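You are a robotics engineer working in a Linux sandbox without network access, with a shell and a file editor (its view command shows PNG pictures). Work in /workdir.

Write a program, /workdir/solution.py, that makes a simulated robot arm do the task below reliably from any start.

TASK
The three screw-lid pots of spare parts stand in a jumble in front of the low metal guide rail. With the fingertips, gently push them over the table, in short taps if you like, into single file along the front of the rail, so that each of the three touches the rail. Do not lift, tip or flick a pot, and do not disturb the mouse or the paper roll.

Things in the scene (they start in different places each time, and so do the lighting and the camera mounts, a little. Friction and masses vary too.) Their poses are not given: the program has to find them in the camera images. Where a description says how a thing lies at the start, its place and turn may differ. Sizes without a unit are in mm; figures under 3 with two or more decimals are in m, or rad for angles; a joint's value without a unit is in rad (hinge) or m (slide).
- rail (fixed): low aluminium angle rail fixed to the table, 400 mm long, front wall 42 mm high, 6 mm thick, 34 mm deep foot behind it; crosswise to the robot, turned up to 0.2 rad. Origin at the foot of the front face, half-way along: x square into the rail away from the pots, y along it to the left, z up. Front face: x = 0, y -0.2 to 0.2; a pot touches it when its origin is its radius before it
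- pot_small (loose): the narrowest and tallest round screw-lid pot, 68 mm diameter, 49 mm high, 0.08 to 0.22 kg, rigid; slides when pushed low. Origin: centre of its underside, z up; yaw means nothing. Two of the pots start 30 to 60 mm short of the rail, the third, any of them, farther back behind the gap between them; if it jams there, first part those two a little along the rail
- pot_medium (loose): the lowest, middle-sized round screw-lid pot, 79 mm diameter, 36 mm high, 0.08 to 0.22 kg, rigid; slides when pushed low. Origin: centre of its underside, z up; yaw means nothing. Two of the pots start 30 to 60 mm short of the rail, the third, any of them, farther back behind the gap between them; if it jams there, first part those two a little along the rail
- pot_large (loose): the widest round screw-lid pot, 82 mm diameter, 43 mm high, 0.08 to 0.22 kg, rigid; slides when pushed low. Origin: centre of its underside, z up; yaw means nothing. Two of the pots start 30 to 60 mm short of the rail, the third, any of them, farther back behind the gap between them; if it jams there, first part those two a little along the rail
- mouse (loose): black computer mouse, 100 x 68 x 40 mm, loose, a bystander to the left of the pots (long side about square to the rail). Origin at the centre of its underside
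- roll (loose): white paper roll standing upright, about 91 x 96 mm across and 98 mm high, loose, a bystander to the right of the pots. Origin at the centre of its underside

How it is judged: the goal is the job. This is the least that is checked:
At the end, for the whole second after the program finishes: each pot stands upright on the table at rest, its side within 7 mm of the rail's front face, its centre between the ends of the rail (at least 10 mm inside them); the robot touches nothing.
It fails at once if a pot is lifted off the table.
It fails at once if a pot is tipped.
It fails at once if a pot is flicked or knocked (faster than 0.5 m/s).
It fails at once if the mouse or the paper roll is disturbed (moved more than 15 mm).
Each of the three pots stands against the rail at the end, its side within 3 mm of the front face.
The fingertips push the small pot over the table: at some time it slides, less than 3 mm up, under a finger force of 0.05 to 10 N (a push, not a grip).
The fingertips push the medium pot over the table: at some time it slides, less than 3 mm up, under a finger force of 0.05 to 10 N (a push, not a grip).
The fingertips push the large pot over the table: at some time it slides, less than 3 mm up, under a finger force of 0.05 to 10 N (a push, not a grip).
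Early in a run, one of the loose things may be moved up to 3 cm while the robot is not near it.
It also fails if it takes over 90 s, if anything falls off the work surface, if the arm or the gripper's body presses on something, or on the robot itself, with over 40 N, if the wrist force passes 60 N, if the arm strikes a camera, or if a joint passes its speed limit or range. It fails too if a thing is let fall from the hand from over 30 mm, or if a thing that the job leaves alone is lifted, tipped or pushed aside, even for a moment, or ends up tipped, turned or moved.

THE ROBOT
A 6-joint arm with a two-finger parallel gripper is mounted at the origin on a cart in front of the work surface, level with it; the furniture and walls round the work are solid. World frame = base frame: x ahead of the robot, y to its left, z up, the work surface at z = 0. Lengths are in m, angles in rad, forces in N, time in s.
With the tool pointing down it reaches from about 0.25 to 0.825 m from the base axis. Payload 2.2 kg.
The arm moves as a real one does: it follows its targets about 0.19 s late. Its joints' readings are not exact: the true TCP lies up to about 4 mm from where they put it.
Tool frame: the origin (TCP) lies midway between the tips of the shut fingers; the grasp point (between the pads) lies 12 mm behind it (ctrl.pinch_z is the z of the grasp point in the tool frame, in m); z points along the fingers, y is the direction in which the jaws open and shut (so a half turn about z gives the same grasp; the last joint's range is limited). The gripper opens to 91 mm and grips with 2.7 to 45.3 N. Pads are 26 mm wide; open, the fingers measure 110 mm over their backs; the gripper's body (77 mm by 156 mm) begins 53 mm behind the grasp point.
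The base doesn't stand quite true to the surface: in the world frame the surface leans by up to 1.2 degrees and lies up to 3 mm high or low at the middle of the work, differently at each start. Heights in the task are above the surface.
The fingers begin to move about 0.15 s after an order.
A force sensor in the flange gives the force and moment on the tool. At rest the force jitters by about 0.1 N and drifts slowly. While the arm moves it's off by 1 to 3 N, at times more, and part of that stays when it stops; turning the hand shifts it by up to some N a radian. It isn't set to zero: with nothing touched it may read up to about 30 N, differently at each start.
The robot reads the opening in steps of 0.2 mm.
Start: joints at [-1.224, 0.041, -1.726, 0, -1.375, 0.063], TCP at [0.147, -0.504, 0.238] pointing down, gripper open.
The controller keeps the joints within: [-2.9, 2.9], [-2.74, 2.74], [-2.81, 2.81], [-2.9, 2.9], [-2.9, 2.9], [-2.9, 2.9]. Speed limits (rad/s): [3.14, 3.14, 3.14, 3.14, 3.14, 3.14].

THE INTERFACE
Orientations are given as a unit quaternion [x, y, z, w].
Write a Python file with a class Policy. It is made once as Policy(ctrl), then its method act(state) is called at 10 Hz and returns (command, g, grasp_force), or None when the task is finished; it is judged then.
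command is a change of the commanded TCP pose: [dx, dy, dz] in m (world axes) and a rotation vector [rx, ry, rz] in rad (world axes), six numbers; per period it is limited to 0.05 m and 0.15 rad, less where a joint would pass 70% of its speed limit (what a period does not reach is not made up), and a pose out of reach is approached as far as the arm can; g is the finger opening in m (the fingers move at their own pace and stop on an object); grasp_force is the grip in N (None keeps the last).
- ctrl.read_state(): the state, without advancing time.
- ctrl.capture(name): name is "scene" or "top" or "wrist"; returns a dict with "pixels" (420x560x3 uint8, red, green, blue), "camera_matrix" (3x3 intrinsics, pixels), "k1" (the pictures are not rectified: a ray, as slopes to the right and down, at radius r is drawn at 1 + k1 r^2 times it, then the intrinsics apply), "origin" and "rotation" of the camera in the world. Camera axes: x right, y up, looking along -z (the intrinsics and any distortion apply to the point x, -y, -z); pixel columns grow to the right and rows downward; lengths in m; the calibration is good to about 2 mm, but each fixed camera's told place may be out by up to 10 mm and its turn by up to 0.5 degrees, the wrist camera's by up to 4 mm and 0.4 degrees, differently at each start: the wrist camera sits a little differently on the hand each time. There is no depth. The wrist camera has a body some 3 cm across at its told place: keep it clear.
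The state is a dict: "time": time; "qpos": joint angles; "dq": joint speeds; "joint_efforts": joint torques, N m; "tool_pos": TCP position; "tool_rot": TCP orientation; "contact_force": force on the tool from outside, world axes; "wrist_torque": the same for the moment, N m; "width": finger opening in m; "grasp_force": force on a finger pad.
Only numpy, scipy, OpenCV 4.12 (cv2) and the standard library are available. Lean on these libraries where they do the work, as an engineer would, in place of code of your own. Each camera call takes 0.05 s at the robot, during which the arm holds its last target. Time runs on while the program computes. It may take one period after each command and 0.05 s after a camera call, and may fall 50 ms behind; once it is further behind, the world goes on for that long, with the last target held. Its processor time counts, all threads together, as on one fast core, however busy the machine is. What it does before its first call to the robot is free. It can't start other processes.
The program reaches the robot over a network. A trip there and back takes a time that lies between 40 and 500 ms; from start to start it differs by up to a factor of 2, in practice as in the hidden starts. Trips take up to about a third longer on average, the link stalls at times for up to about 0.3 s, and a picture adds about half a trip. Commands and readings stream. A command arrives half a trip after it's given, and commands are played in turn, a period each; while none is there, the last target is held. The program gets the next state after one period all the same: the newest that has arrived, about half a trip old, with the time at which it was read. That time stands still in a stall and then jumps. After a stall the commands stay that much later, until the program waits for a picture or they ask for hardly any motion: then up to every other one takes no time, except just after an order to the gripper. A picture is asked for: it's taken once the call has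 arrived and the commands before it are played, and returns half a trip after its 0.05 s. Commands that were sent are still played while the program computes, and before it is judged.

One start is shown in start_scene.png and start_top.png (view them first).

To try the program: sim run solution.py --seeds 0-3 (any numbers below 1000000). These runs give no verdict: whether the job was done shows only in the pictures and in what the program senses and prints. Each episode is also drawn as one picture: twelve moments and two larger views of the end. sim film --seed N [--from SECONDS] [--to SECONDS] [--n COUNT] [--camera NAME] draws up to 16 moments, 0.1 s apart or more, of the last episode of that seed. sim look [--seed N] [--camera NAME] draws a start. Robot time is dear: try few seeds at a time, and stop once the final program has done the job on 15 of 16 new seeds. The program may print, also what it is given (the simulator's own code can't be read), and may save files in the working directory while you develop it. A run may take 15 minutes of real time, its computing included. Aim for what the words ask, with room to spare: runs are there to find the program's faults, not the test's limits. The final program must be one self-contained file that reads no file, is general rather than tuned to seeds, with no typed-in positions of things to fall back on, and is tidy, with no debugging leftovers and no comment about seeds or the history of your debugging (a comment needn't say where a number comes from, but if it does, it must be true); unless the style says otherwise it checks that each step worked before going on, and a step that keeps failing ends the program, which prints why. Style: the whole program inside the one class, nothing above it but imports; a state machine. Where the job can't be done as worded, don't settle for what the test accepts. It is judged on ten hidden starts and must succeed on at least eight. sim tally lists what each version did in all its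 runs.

View /workdir/start_scene.png

View /workdir/start_top.png

```bash
cd /workdir; ls -la; sim --help; sim run --help; sim look --help; sim film --help; nproc; python3 -V
```

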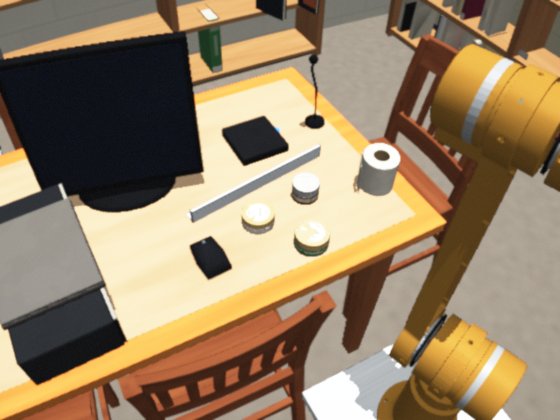

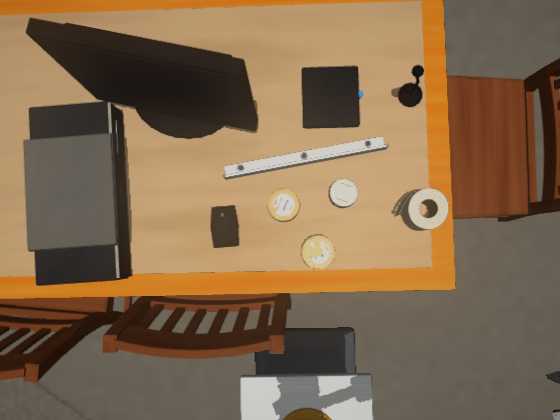

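```text
total 548
drwxr-xr-x  3 agent agent   4096 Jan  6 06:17 .
drwxr-xr-x 23 root  root    4096 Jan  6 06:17 ..
drwxr-xr-x  2 agent agent   4096 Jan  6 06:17 pics
-rw-r--r--  1 agent agent 333552 Jan  1  1970 start_scene.png
-rw-r--r--  1 agent agent 211174 Jan  1  1970 start_top.png
usage: sim [-h] {run,look,film,tally} ...

positional arguments:
  {run,look,film,tally}

options:
  -h, --help            show this help message and exit
usage: sim run [-h] [--seeds SEEDS] [--film] program

positional arguments:
  program

options:
  -h, --help     show this help message and exit
  --seeds SEEDS
  --film
usage: sim look [-h] [--seed SEED] [--camera CAMERA]

options:
  -h, --help       show this help message and exit
  --seed SEED
  --camera CAMERA
usage: sim film [-h] [--seed SEED] [--from START] [--to STOP] [--n N]
                [--camera CAMERA]

options:
  -h, --help       show this help message and exit
  --seed SEED
  --from START
  --to STOP
  --n N
  --camera CAMERA
4
Python 3.13.15
```

```bash
cd /workdir; for s in 1 2 3 4 5 6; do sim look --seed $s --camera top; done; sim look --seed 1 --camera wrist; sim look --seed 1; ls -la pics; sim tally; python3 -c "import cv2,scipy,numpy;print(cv2.__version__,scipy.__version__,numpy.__version__)"; python3 -c "import matplotlib"
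```

```text
picture: /workdir/pics/look_1.png
picture: /workdir/pics/look_2.png
picture: /workdir/pics/look_3.png
picture: /workdir/pics/look_4.png
picture: /workdir/pics/look_5.png
picture: /workdir/pics/look_6.png
picture: /workdir/pics/look_7.png
picture: /workdir/pics/look_8.png
total 1956
drwxr-xr-x 2 agent agent   4096 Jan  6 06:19 .
drwxr-xr-x 3 agent agent   4096 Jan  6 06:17 ..
-rw-r--r-- 1 agent agent 222747 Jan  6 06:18 look_1.png
-rw-r--r-- 1 agent agent 224376 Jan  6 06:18 look_2.png
-rw-r--r-- 1 agent agent 220113 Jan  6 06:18 look_3.png
-rw-r--r-- 1 agent agent 220325 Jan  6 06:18 look_4.png
-rw-r--r-- 1 agent agent 219874 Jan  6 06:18 look_5.png
-rw-r--r-- 1 agent agent 211178 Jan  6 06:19 look_6.png
-rw-r--r-- 1 agent agent 335346 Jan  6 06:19 look_7.png
-rw-r--r-- 1 agent agent 329403 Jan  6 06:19 look_8.png
no runs yet
4.12.0 1.16.1 2.3.5
Traceback (most recent call last):
  File "<string>", line 1, in <module>
    import matplotlib
ModuleNotFoundError: No module named 'matplotlib'
```

```bash
cd /workdir; python3 -c "
import cv2,numpy as np
I=[cv2.imread(f'pics/look_{i}.png') for i in range(1,9)]
print([i.shape for i in I])
cv2.imwrite('m.png',np.vstack([np.hstack(I[0:3]),np.hstack(I[3:6])]))
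"
```

View /workdir/m.png

View /workdir/pics/look_7.png

```text
[(420, 560, 3), (420, 560, 3), (420, 560, 3), (420, 560, 3), (420, 560, 3), (420, 560, 3), (420, 560, 3), (420, 560, 3)]
```

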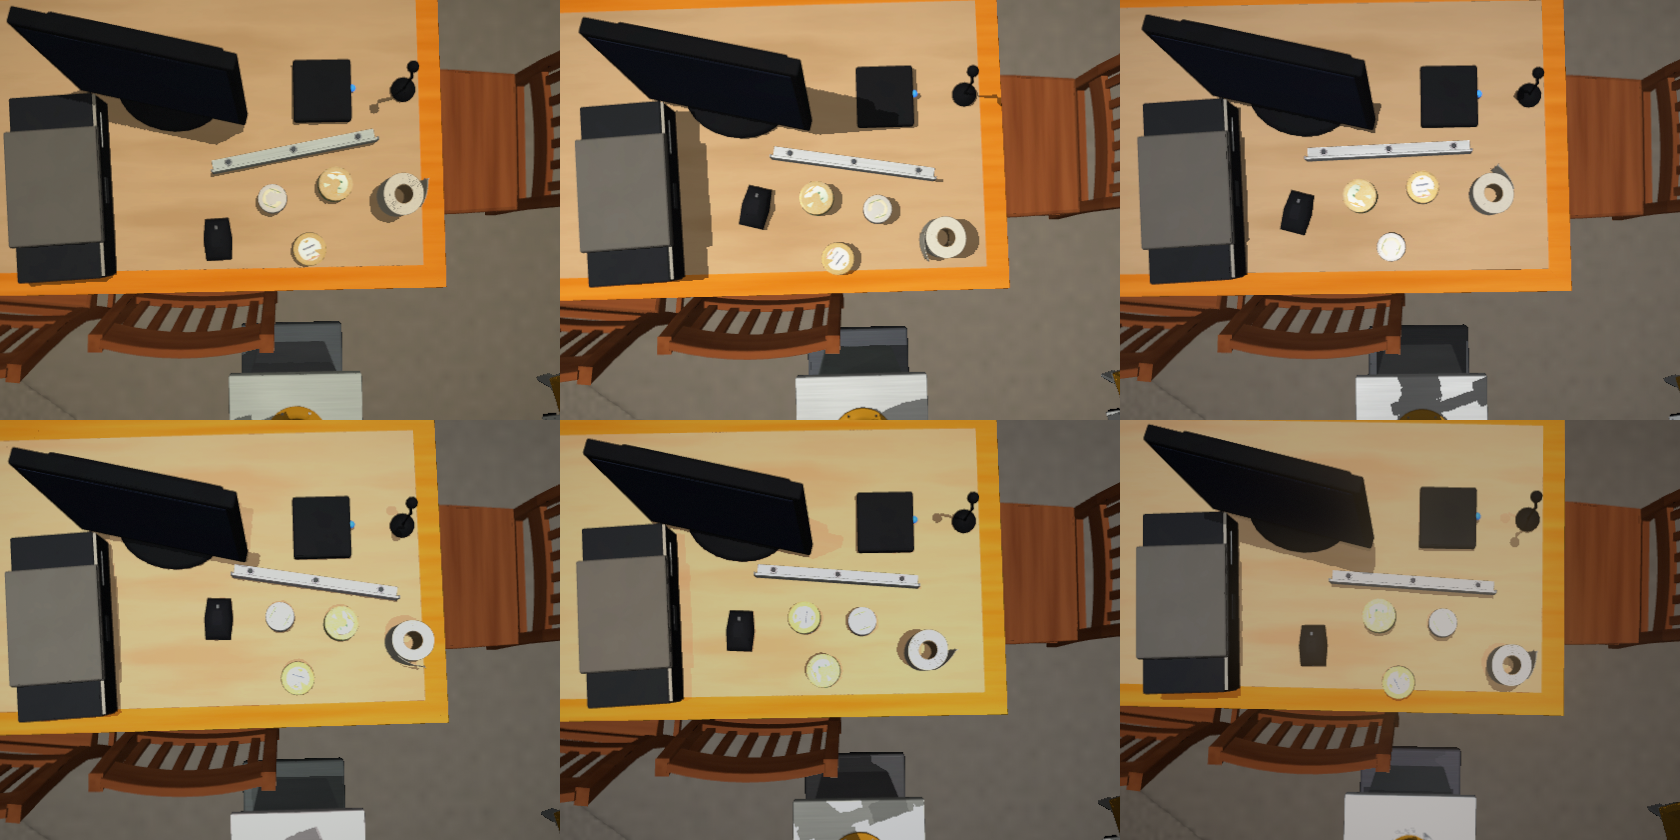

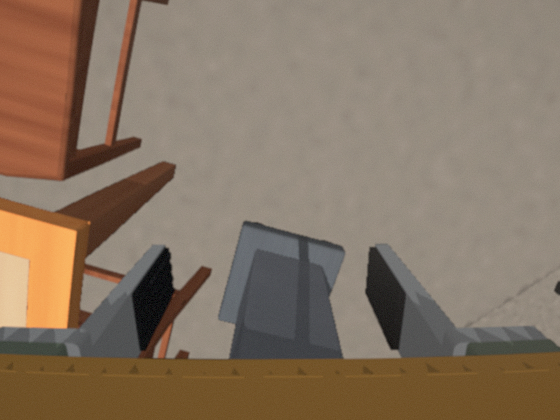

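```bash
mkdir -p /workdir/data; cd /workdir; cat > probe.py <<'E'
import numpy as np, pickle, time, cv2
from scipy.spatial.transform import Rotation as R
class Policy:
    def __init__(s, ctrl):
        s.c=ctrl; s.log=[]; s.g=0.09; s.gen=s.run(); s.tag=str(int(time.time()*10)%1000000)
        print([a for a in dir(ctrl) if not a.startswith('_')], ctrl.pinch_z, s.tag)
    def act(s, st):
        s.st=st
        return next(s.gen,None)
    def cap(s,n):
        t0=s.c.read_state()['time']
        d=s.c.capture(n); d=dict(d); d['name']=n; d['state']=s.c.read_state(); s.log.append(d)
        print(n,t0,d['state']['time'],d['origin'].round(4) if hasattr(d['origin'],'round') else d['origin'],d['state']['tool_pos'],s.p)
    def go(s,p,r,v=0.25):
        p=np.array(p); d=p-s.p; w=(r*s.r.inv()).as_rotvec()
        n=int(np.ceil(1.5*max(np.linalg.norm(d)/v/0.1,np.linalg.norm(w)/0.09,1)))
        u=np.linspace(0,1,n+1); u=3*u*u-2*u**3
        for k in np.diff(u):
            yield np.r_[d*k,w*k],s.g,None
        s.p,s.r=p,r
        for i in range(10):
            yield np.zeros(6),s.g,None
            if i%2: print('  ',round(s.st['time'],2),((s.st['tool_pos']-p)*1e3).round(2),np.round(s.st['contact_force'],2))
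    def run(s):
        print(s.st)
        s.p=np.array(s.st['tool_pos']); s.r=R.from_quat(s.st['tool_rot']); print(s.r.as_matrix().round(3))
        for n in('top','scene','wrist'):
            s.cap(n); print({k:v for k,v in s.log[-1].items() if k not in('pixels','state')})
        cam=s.r.inv().apply(np.array(s.log[-1]['origin'])-s.p); print('cam in tool',cam,s.r.as_matrix().T@np.array(s.log[-1]['rotation']) if np.size(s.log[-1]['rotation'])==9 else '')
        r0=R.from_rotvec([0,0,1.287])*s.r
        print(r0.as_matrix().round(3))
        s.g=0.04
        yield from s.go([0.40,-0.15,0.26],R.from_rotvec([0,0,-0.4])*r0)
        yield from s.go([0.42,0,0.26],r0)
        s.cap('wrist'); s.cap('top'); s.cap('scene')
        yield from s.go([0.44,0,0.16],r0)
        s.cap('wrist')
        yield from s.go([0.44,0,0.12],R.from_rotvec([0,-0.25,0])*r0)
        s.cap('wrist'); s.cap('scene')
        pickle.dump(s.log,open(f'/workdir/data/p_{s.tag}.pkl','wb'))
E
sim run probe.py --seeds 4; ls data pics
```

```text
seed 4: ran (13.22 s)
  peaks (forces smoothed over 0.04 s; joint_speed as a share of its limit): {'wrist_N': 0.58, 'joint_speed': 0.24}
  printed:
    ['IKError', 'capture', 'pinch_z', 'read_state'] -0.0115 163955
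    {'time': 0.0, 'qpos': array([-1.22441247e+00,  4.16354706e-02, -1.72705587e+00,  1.28258982e-04,
           -1.37459218e+00,  6.25994422e-02]), 'dq': array([ 8.18492174e-05,  2.36636907e-04, -5.45238165e-04,  2.64670181e-05,
            2.78684179e-04,  2.61212020e-05]), 'joint_efforts': array([ 1.86673148e-01, -1.38651149e+01,  1.27627724e+01, -4.42362793e-01,
           -3.94777824e-02, -1.07044094e-02]), 'tool_pos': array([ 0.14689405, -0.50360049,  0.23763737]), 'tool_rot': array([ 7.99989270e-01, -6.00013707e-01, -6.72241732e-04, -5.16531635e-04]), 'contact_force': array([-11.75596748,  -1.23134035,  -3.41339693]), 'wrist_torque': array([-0.06168457,  0.32552948,  0.10293198]), 'grasp_force': 0.0, 'width': 0.09135}
    [[ 0.28  -0.96  -0.   ]
     [-0.96  -0.28   0.002]
     [-0.002 -0.    -1.   ]]
    top 0.0 0.2417 [0.4956 0.0291 1.3411] [ 0.1468866  -0.50360214  0.23763929] [ 0.14689405 -0.50360049  0.23763737]
    {'camera_matrix': array([[557.57550612,   0.        , 287.96252199],
           [  0.        , 557.57550612, 213.6016471 ],
           [  0.        ,   0.        ,   1.        ]]), 'k1': -0.019156067299345197, 'origin': array([0.49557941, 0.02905412, 1.34112529]), 'rotation': array([-0.014781  ,  0.02238308,  0.71918383, -0.6943019 ]), 'name': 'top'}
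    scene 0.2417 0.5667 [-0.1206  0.3848  0.9274] [ 0.14689254 -0.5036011   0.23763833] [ 0.14689405 -0.50360049  0.23763737]
    {'camera_matrix': array([[496.3619611 ,   0.        , 276.56999001],
           [  0.        , 496.3619611 , 209.46645036],
           [  0.        ,   0.        ,   1.        ]]), 'k1': -0.13946997346491105, 'origin': array([-0.12060667,  0.38476388,  0.92744283]), 'rotation': array([-0.17423383,  0.30080836,  0.80025774, -0.48861482]), 'name': 'scene'}
    wrist 0.5667 0.9 [ 0.1665 -0.5791  0.3891] [ 0.14689016 -0.50359612  0.23763246] [ 0.14689405 -0.50360049  0.23763737]
    {'camera_matrix': array([[355.04291036,   0.        , 275.18780522],
           [  0.        , 355.04291036, 199.46717515],
           [  0.        ,   0.        ,   1.        ]]), 'k1': -0.057716556044815806, 'origin': array([ 0.16647745, -0.57909736,  0.38910542]), 'rotation': array([ 0.02055039, -0.14461983,  0.97935419, -0.13974321]), 'name': 'wrist'}
    cam in tool [ 0.07770351  0.00233335 -0.15160006] 
    [[ 1.    -0.    -0.002]
     [-0.    -1.     0.   ]
     [-0.002 -0.    -1.   ]]
       3.81 [-5.71 -5.8  -0.48] [-7.65 -3.91 -3.16]
       3.97 [-1.43 -1.46  0.25] [-7.39 -3.7  -3.62]
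       4.2 [-0.22 -0.57  0.64] [-7.27 -3.64 -3.21]
       4.42 [-0.   -0.48  0.77] [-7.24 -3.84 -3.2 ]
       4.61 [ 0.07 -0.39  0.8 ] [-7.04 -3.82 -3.2 ]
       5.81 [ -0.42 -23.42   3.81] [-4.46 -3.04 -1.84]
       6.01 [ 0.23 -3.87  3.27] [-4.82 -3.43 -4.11]
       6.21 [ 0.29 -0.87  2.22] [-4.38 -3.16 -3.56]
       6.41 [ 0.3  -0.67  1.91] [-4.67 -3.99 -2.84]
       6.61 [ 0.3  -0.49  1.83] [-5.08 -3.77 -2.41]
    wrist 6.6083 6.9917 [ 0.4976 -0.0027  0.4123] [ 4.19950938e-01 -3.54974018e-04  2.60800302e-01] [0.42 0.   0.26]
    top 6.9917 7.3167 [0.4956 0.0291 1.3411] [ 4.20043411e-01 -3.40620881e-04  2.60802606e-01] [0.42 0.   0.26]
    scene 7.3167 7.625 [-0.1206  0.3848  0.9274] [ 4.20067665e-01 -3.35210089e-04  2.60804268e-01] [0.42 0.   0.26]
       8.54 [-3.63  0.93 16.24] [-6.15 -2.68 -4.04]
       8.72 [-0.95  1.13  2.74] [-5.08 -2.86 -3.42]
       8.94 [0.23 0.39 1.41] [-5.04 -3.32 -3.37]
       9.13 [ 0.21 -0.17  1.08] [-4.71 -3.04 -2.73]
       9.34 [ 0.14 -0.35  0.89] [-5.09 -3.23 -2.61]
    wrist 9.3417 9.6667 [ 0.5178 -0.0027  0.3124] [ 4.40108394e-01 -3.78802253e-04  1.60826889e-01] [0.44 0.   0.16]
       10.38 [-0.49 -2.96  9.77] [-6.19 -2.96 -4.69]
       10.56 [-1.75 -2.96  0.01] [-5.15 -3.15 -4.36]
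       10.75 [-0.08 -1.66  0.19] [-6.32 -3.21 -3.72]
       10.97 [ 0.21 -0.61  0.68] [-5.69 -2.38 -3.06]
       11.17 [ 0.16 -0.37  0.79] [-5.95 -2.87 -2.68]
    wrist 11.1667 11.525 [ 0.4779 -0.0026  0.2869] [ 4.40115624e-01 -3.25527541e-04  1.20828371e-01] [0.44 0.   0.12]
    scene 11.525 11.825 [-0.1206  0.3848  0.9274] [ 4.40108435e-01 -3.26565641e-04  1.20825600e-01] [0.44 0.   0.12]
seed 4 drawn, picture: /workdir/pics/film_1_4.png
1 run
data:
p_163955.pkl

pics:
film_1_4.png
look_1.png
look_2.png
look_3.png
look_4.png
look_5.png
look_6.png
look_7.png
look_8.png
```

```bash
cd /workdir; python3 -c "
import cv2,numpy as np,pickle
L=pickle.load(open('data/p_163955.pkl','rb'))
I=[d['pixels'][...,::-1] for d in L]
cv2.imwrite('m.png',np.vstack([np.hstack(I[3:6]),np.hstack(I[6:9])]))
cv2.imwrite('m2.png',cv2.resize(I[6],None,fx=2.5,fy=2.5,interpolation=cv2.INTER_CUBIC))
cv2.imwrite('m3.png',cv2.resize(I[0][110:320,180:460],None,fx=5,fy=5,interpolation=cv2.INTER_CUBIC))
"
```

View /workdir/m.png

View /workdir/m2.png

View /workdir/m3.png

View /workdir/pics/film_1_4.png

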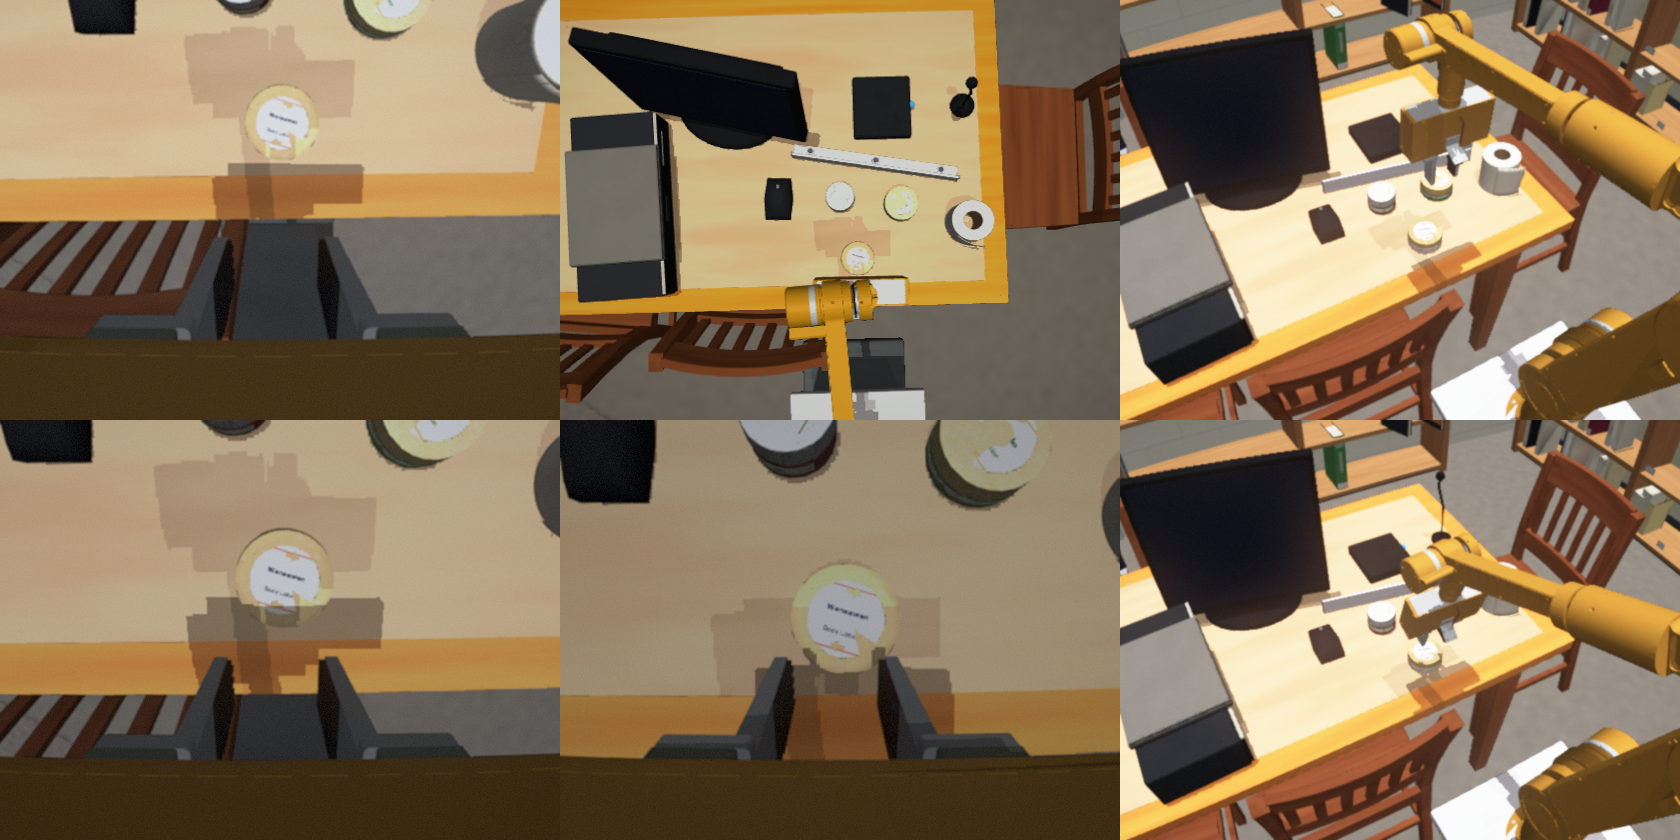

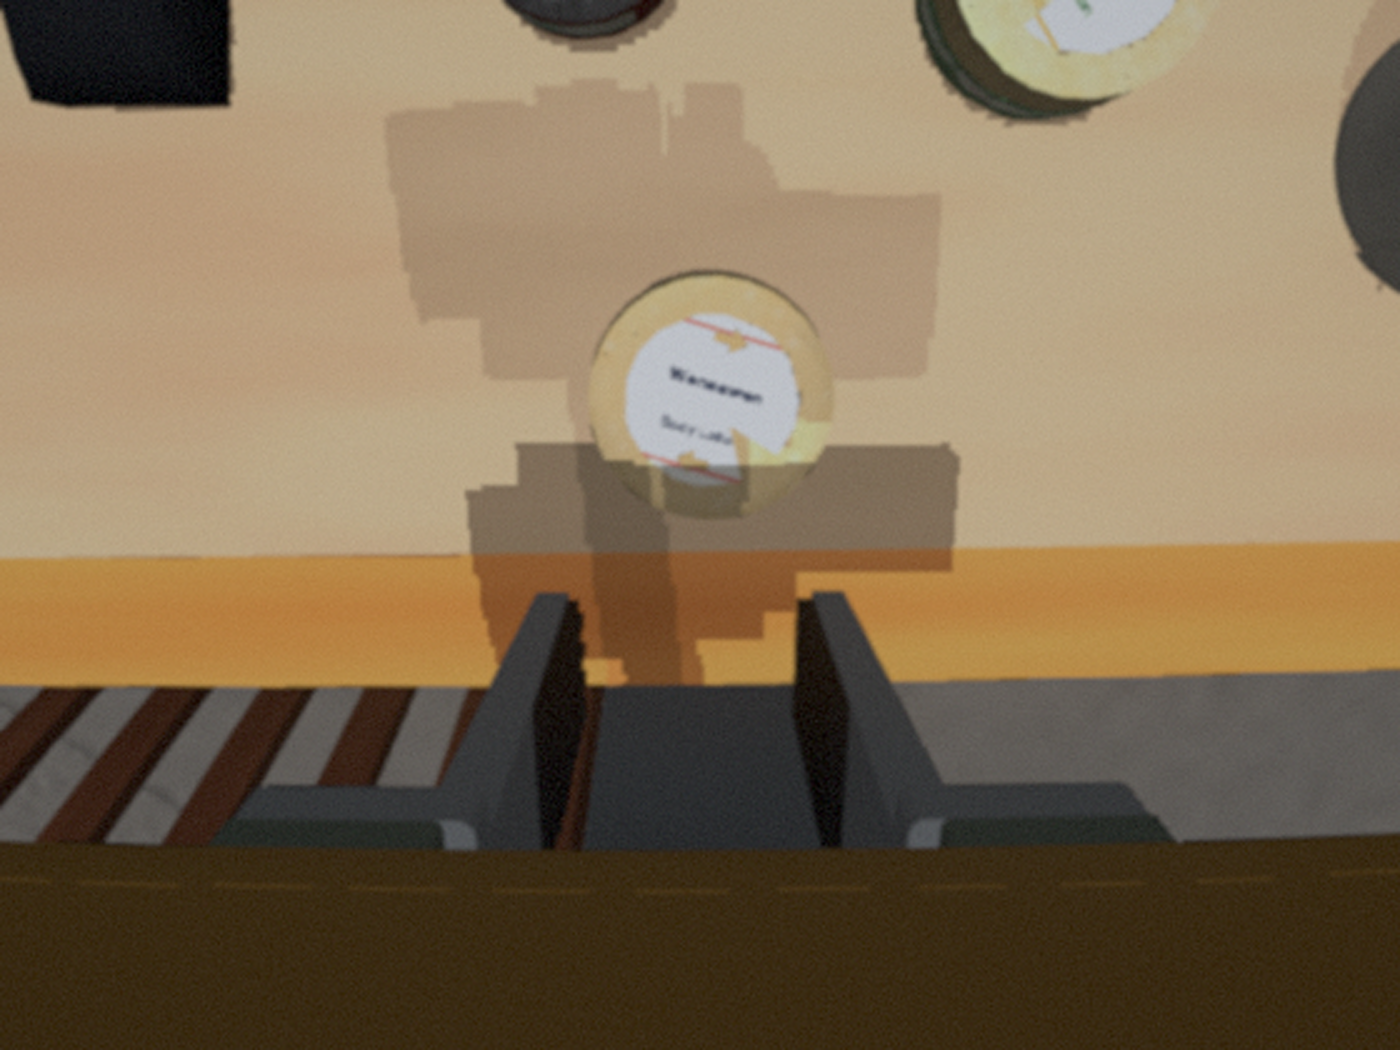

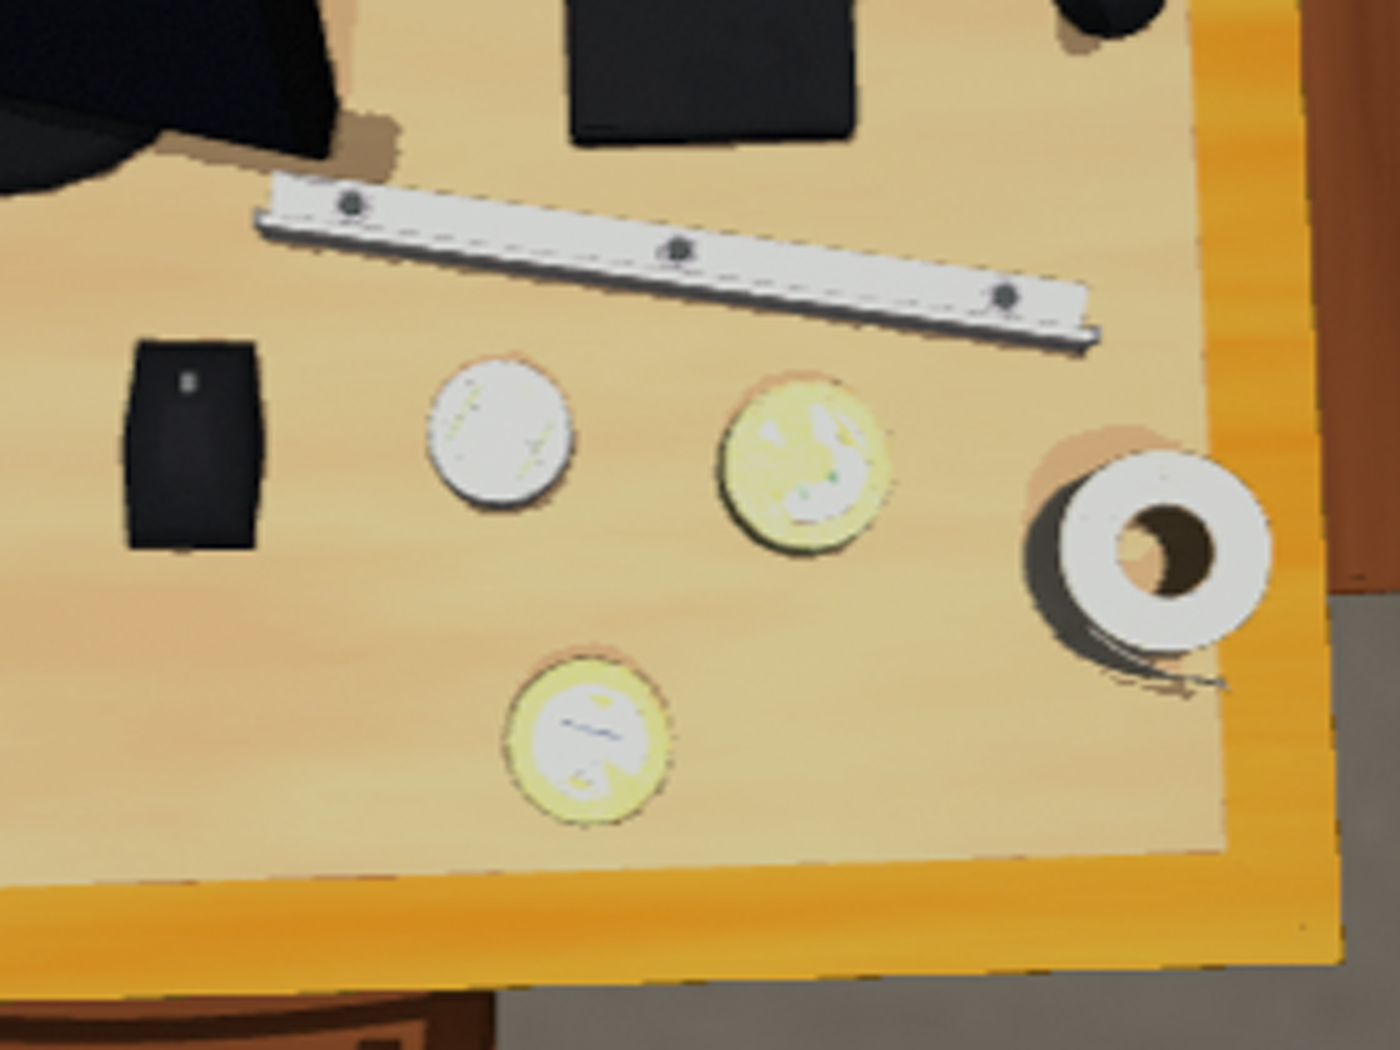

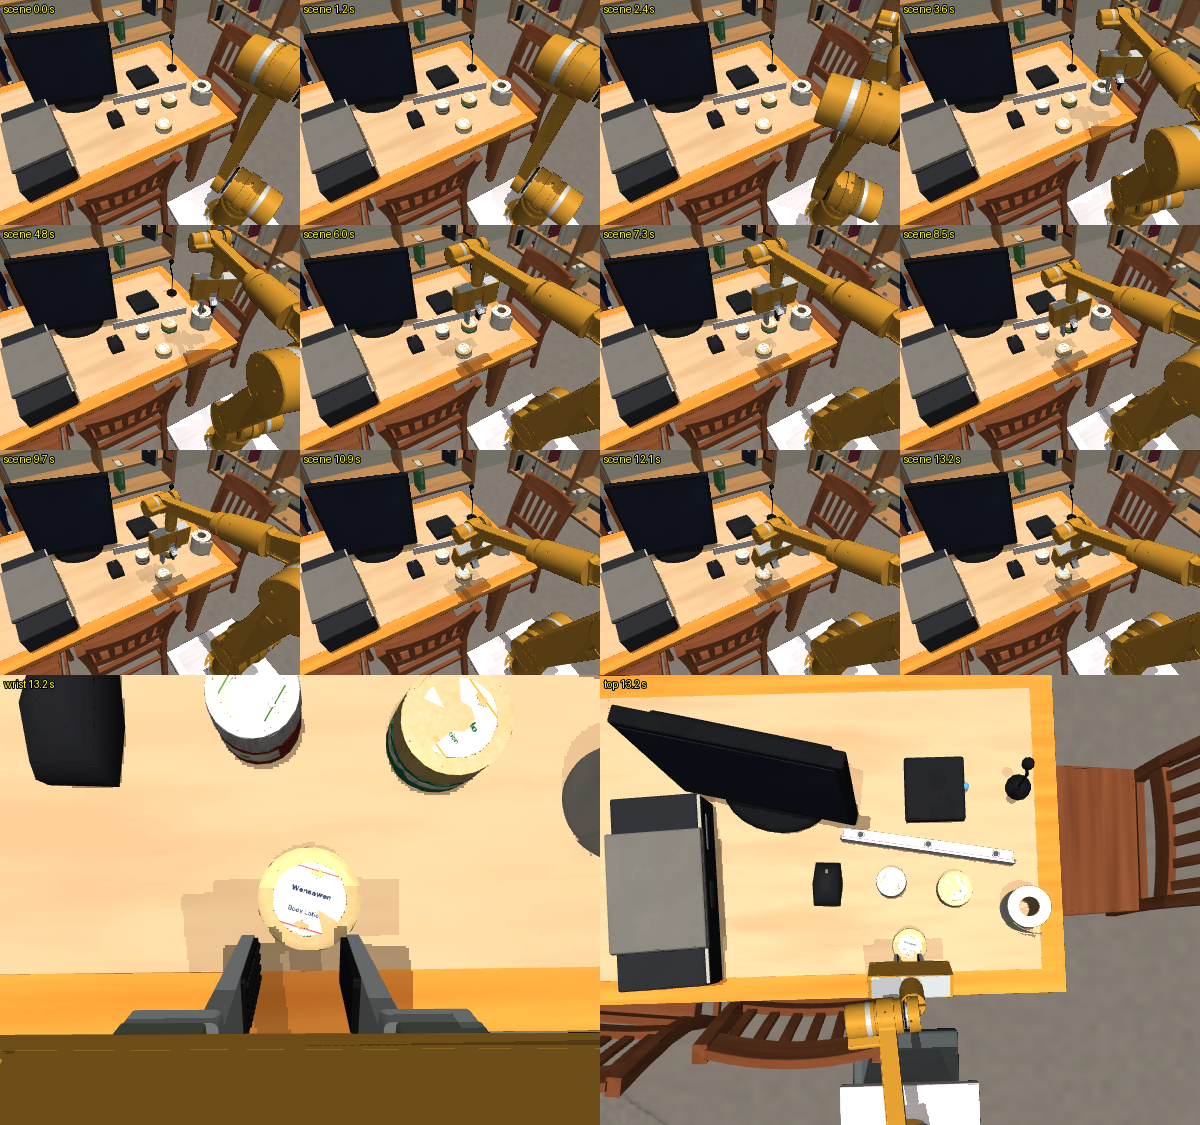

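```bash
cd /workdir; cat > geo.py <<'E'
import cv2,numpy as np,pickle
from scipy.spatial.transform import Rotation as R
def ray(d,uv):
    n=cv2.undistortPoints(np.array(uv,float).reshape(-1,1,2),d['camera_matrix'],np.array([d['k1'],0,0,0])).reshape(-1,2)
    return R.from_quat(d['rotation']).apply(np.c_[n[:,0],-n[:,1],-np.ones(len(n))])
def onz(d,uv,z):
    r=ray(d,uv); return d['origin']+r*((z-d['origin'][2])/r[:,2])[:,None]
def tri(a,ua,b,ub):
    ra,rb=ray(a,ua)[0],ray(b,ub)[0]; t=np.linalg.lstsq(np.c_[ra,-rb],b['origin']-a['origin'],rcond=None)[0]
    return (a['origin']+t[0]*ra).round(3),(b['origin']+t[1]*rb).round(3)
if __name__=='__main__':
    L=pickle.load(open('data/p_163955.pkl','rb')); T,S,W=L[4],L[5],L[6]
    print('rail',onz(T,[(232,153),(399,177)],.042)); print('pots',onz(T,[(280,196),(341,203),(298,258)],.042)); print('roll',onz(T,[(413,220)],.098),'mouse',onz(T,[(219,199)],.03))
    print('monitor bottom',tri(T,(246,141),S,(208,172)),'top',tri(T,(235,72),S,(193,31)))
    print('chair',tri(T,(276,348),S,(1460-1120,293)))
    for d in (L[2],W):
        st=d['state'];Rt=R.from_quat(st['tool_rot']);print(Rt.inv().apply(d['origin']-st['tool_pos']),(Rt.inv()*R.from_quat(d['rotation'])).as_matrix().round(3),st['width'])
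    # finger points in the tool frame
    st=W['state'];Rt=R.from_quat(st['tool_rot']);o=Rt.inv().apply(W['origin']-st['tool_pos'])
    for n,uv,ax,v in [('tip in L',(568/2.5,595/2.5),1,-.02),('tip in R',(815/2.5,593/2.5),1,.02),('tip out L',(540/2.5,595/2.5),2,0),('pad top L',(535/2.5,710/2.5),1,-.02),('pad top R',(848/2.5,708/2.5),1,.02),('carriage',(262/2.5,787/2.5),0,.013),('carriageR',(1125/2.5,783/2.5),0,.013),('root',(447/2.5,787/2.5),0,.013)]:
        r=Rt.inv().apply(ray(W,uv)[0]);print(n,(o+r*(v-o[ax])/r[ax]).round(4))
E
python3 geo.py
cat > probe2.py <<'E'
exec(open('/workdir/probe.py').read().replace('class Policy','class Base'))
class Policy(Base):
    def run(s):
        s.p=np.array(s.st['tool_pos']); s.r=R.from_quat(s.st['tool_rot'])
        s.cap('top')
        r0=R.from_rotvec([0,-0.3,0])*R.from_rotvec([np.pi,0,0])
        yield from s.go([0.57,-0.03,0.30],r0,0.45)
        s.cap('wrist'); s.g=0.05
        yield from s.go([0.60,-0.07,0.08],R.from_rotvec([0,0,-0.3])*r0,0.4)
        s.cap('wrist')
        yield from s.go([0.61,0.05,0.08],r0,0.4)
        s.cap('wrist')
        pickle.dump(s.log,open(f'/workdir/data/q_{s.tag}.pkl','wb'))
E
```

```text
rail [[ 0.71050768  0.14000777  0.042     ]
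 [ 0.64057418 -0.24975264  0.042     ]]
pots [[ 0.60549124  0.03100828  0.042     ]
 [ 0.58415141 -0.11095496  0.042     ]
 [ 0.45958921 -0.00578146  0.042     ]]
roll [[ 0.53662807 -0.26470218  0.098     ]] mouse [[0.60440881 0.1748925  0.03      ]]
monitor bottom (array([0.739, 0.107, 0.033]), array([0.744, 0.116, 0.034])) top (array([0.79 , 0.1  , 0.402]), array([0.79 , 0.098, 0.401]))
chair (array([0.266, 0.051, 0.106]), array([0.257, 0.037, 0.107]))
[ 0.0777071   0.00233051 -0.15160585] [[-0.     0.958  0.287]
 [ 1.     0.     0.   ]
 [ 0.     0.287 -0.958]] 0.09135
[ 0.07770743  0.00233104 -0.1516181 ] [[-0.     0.958  0.287]
 [ 1.     0.     0.   ]
 [ 0.     0.287 -0.958]] 0.04002
tip in L [ 0.0133 -0.02    0.0009]
tip in R [ 0.0296  0.02   -0.0371]
tip out L [ 0.0136 -0.0251  0.    ]
pad top L [ 0.0112 -0.02   -0.0372]
pad top R [ 0.0275  0.02   -0.0647]
carriage [ 0.013  -0.0501 -0.0593]
carriageR [ 0.013   0.0564 -0.0586]
root [ 0.013  -0.0272 -0.0588]
```

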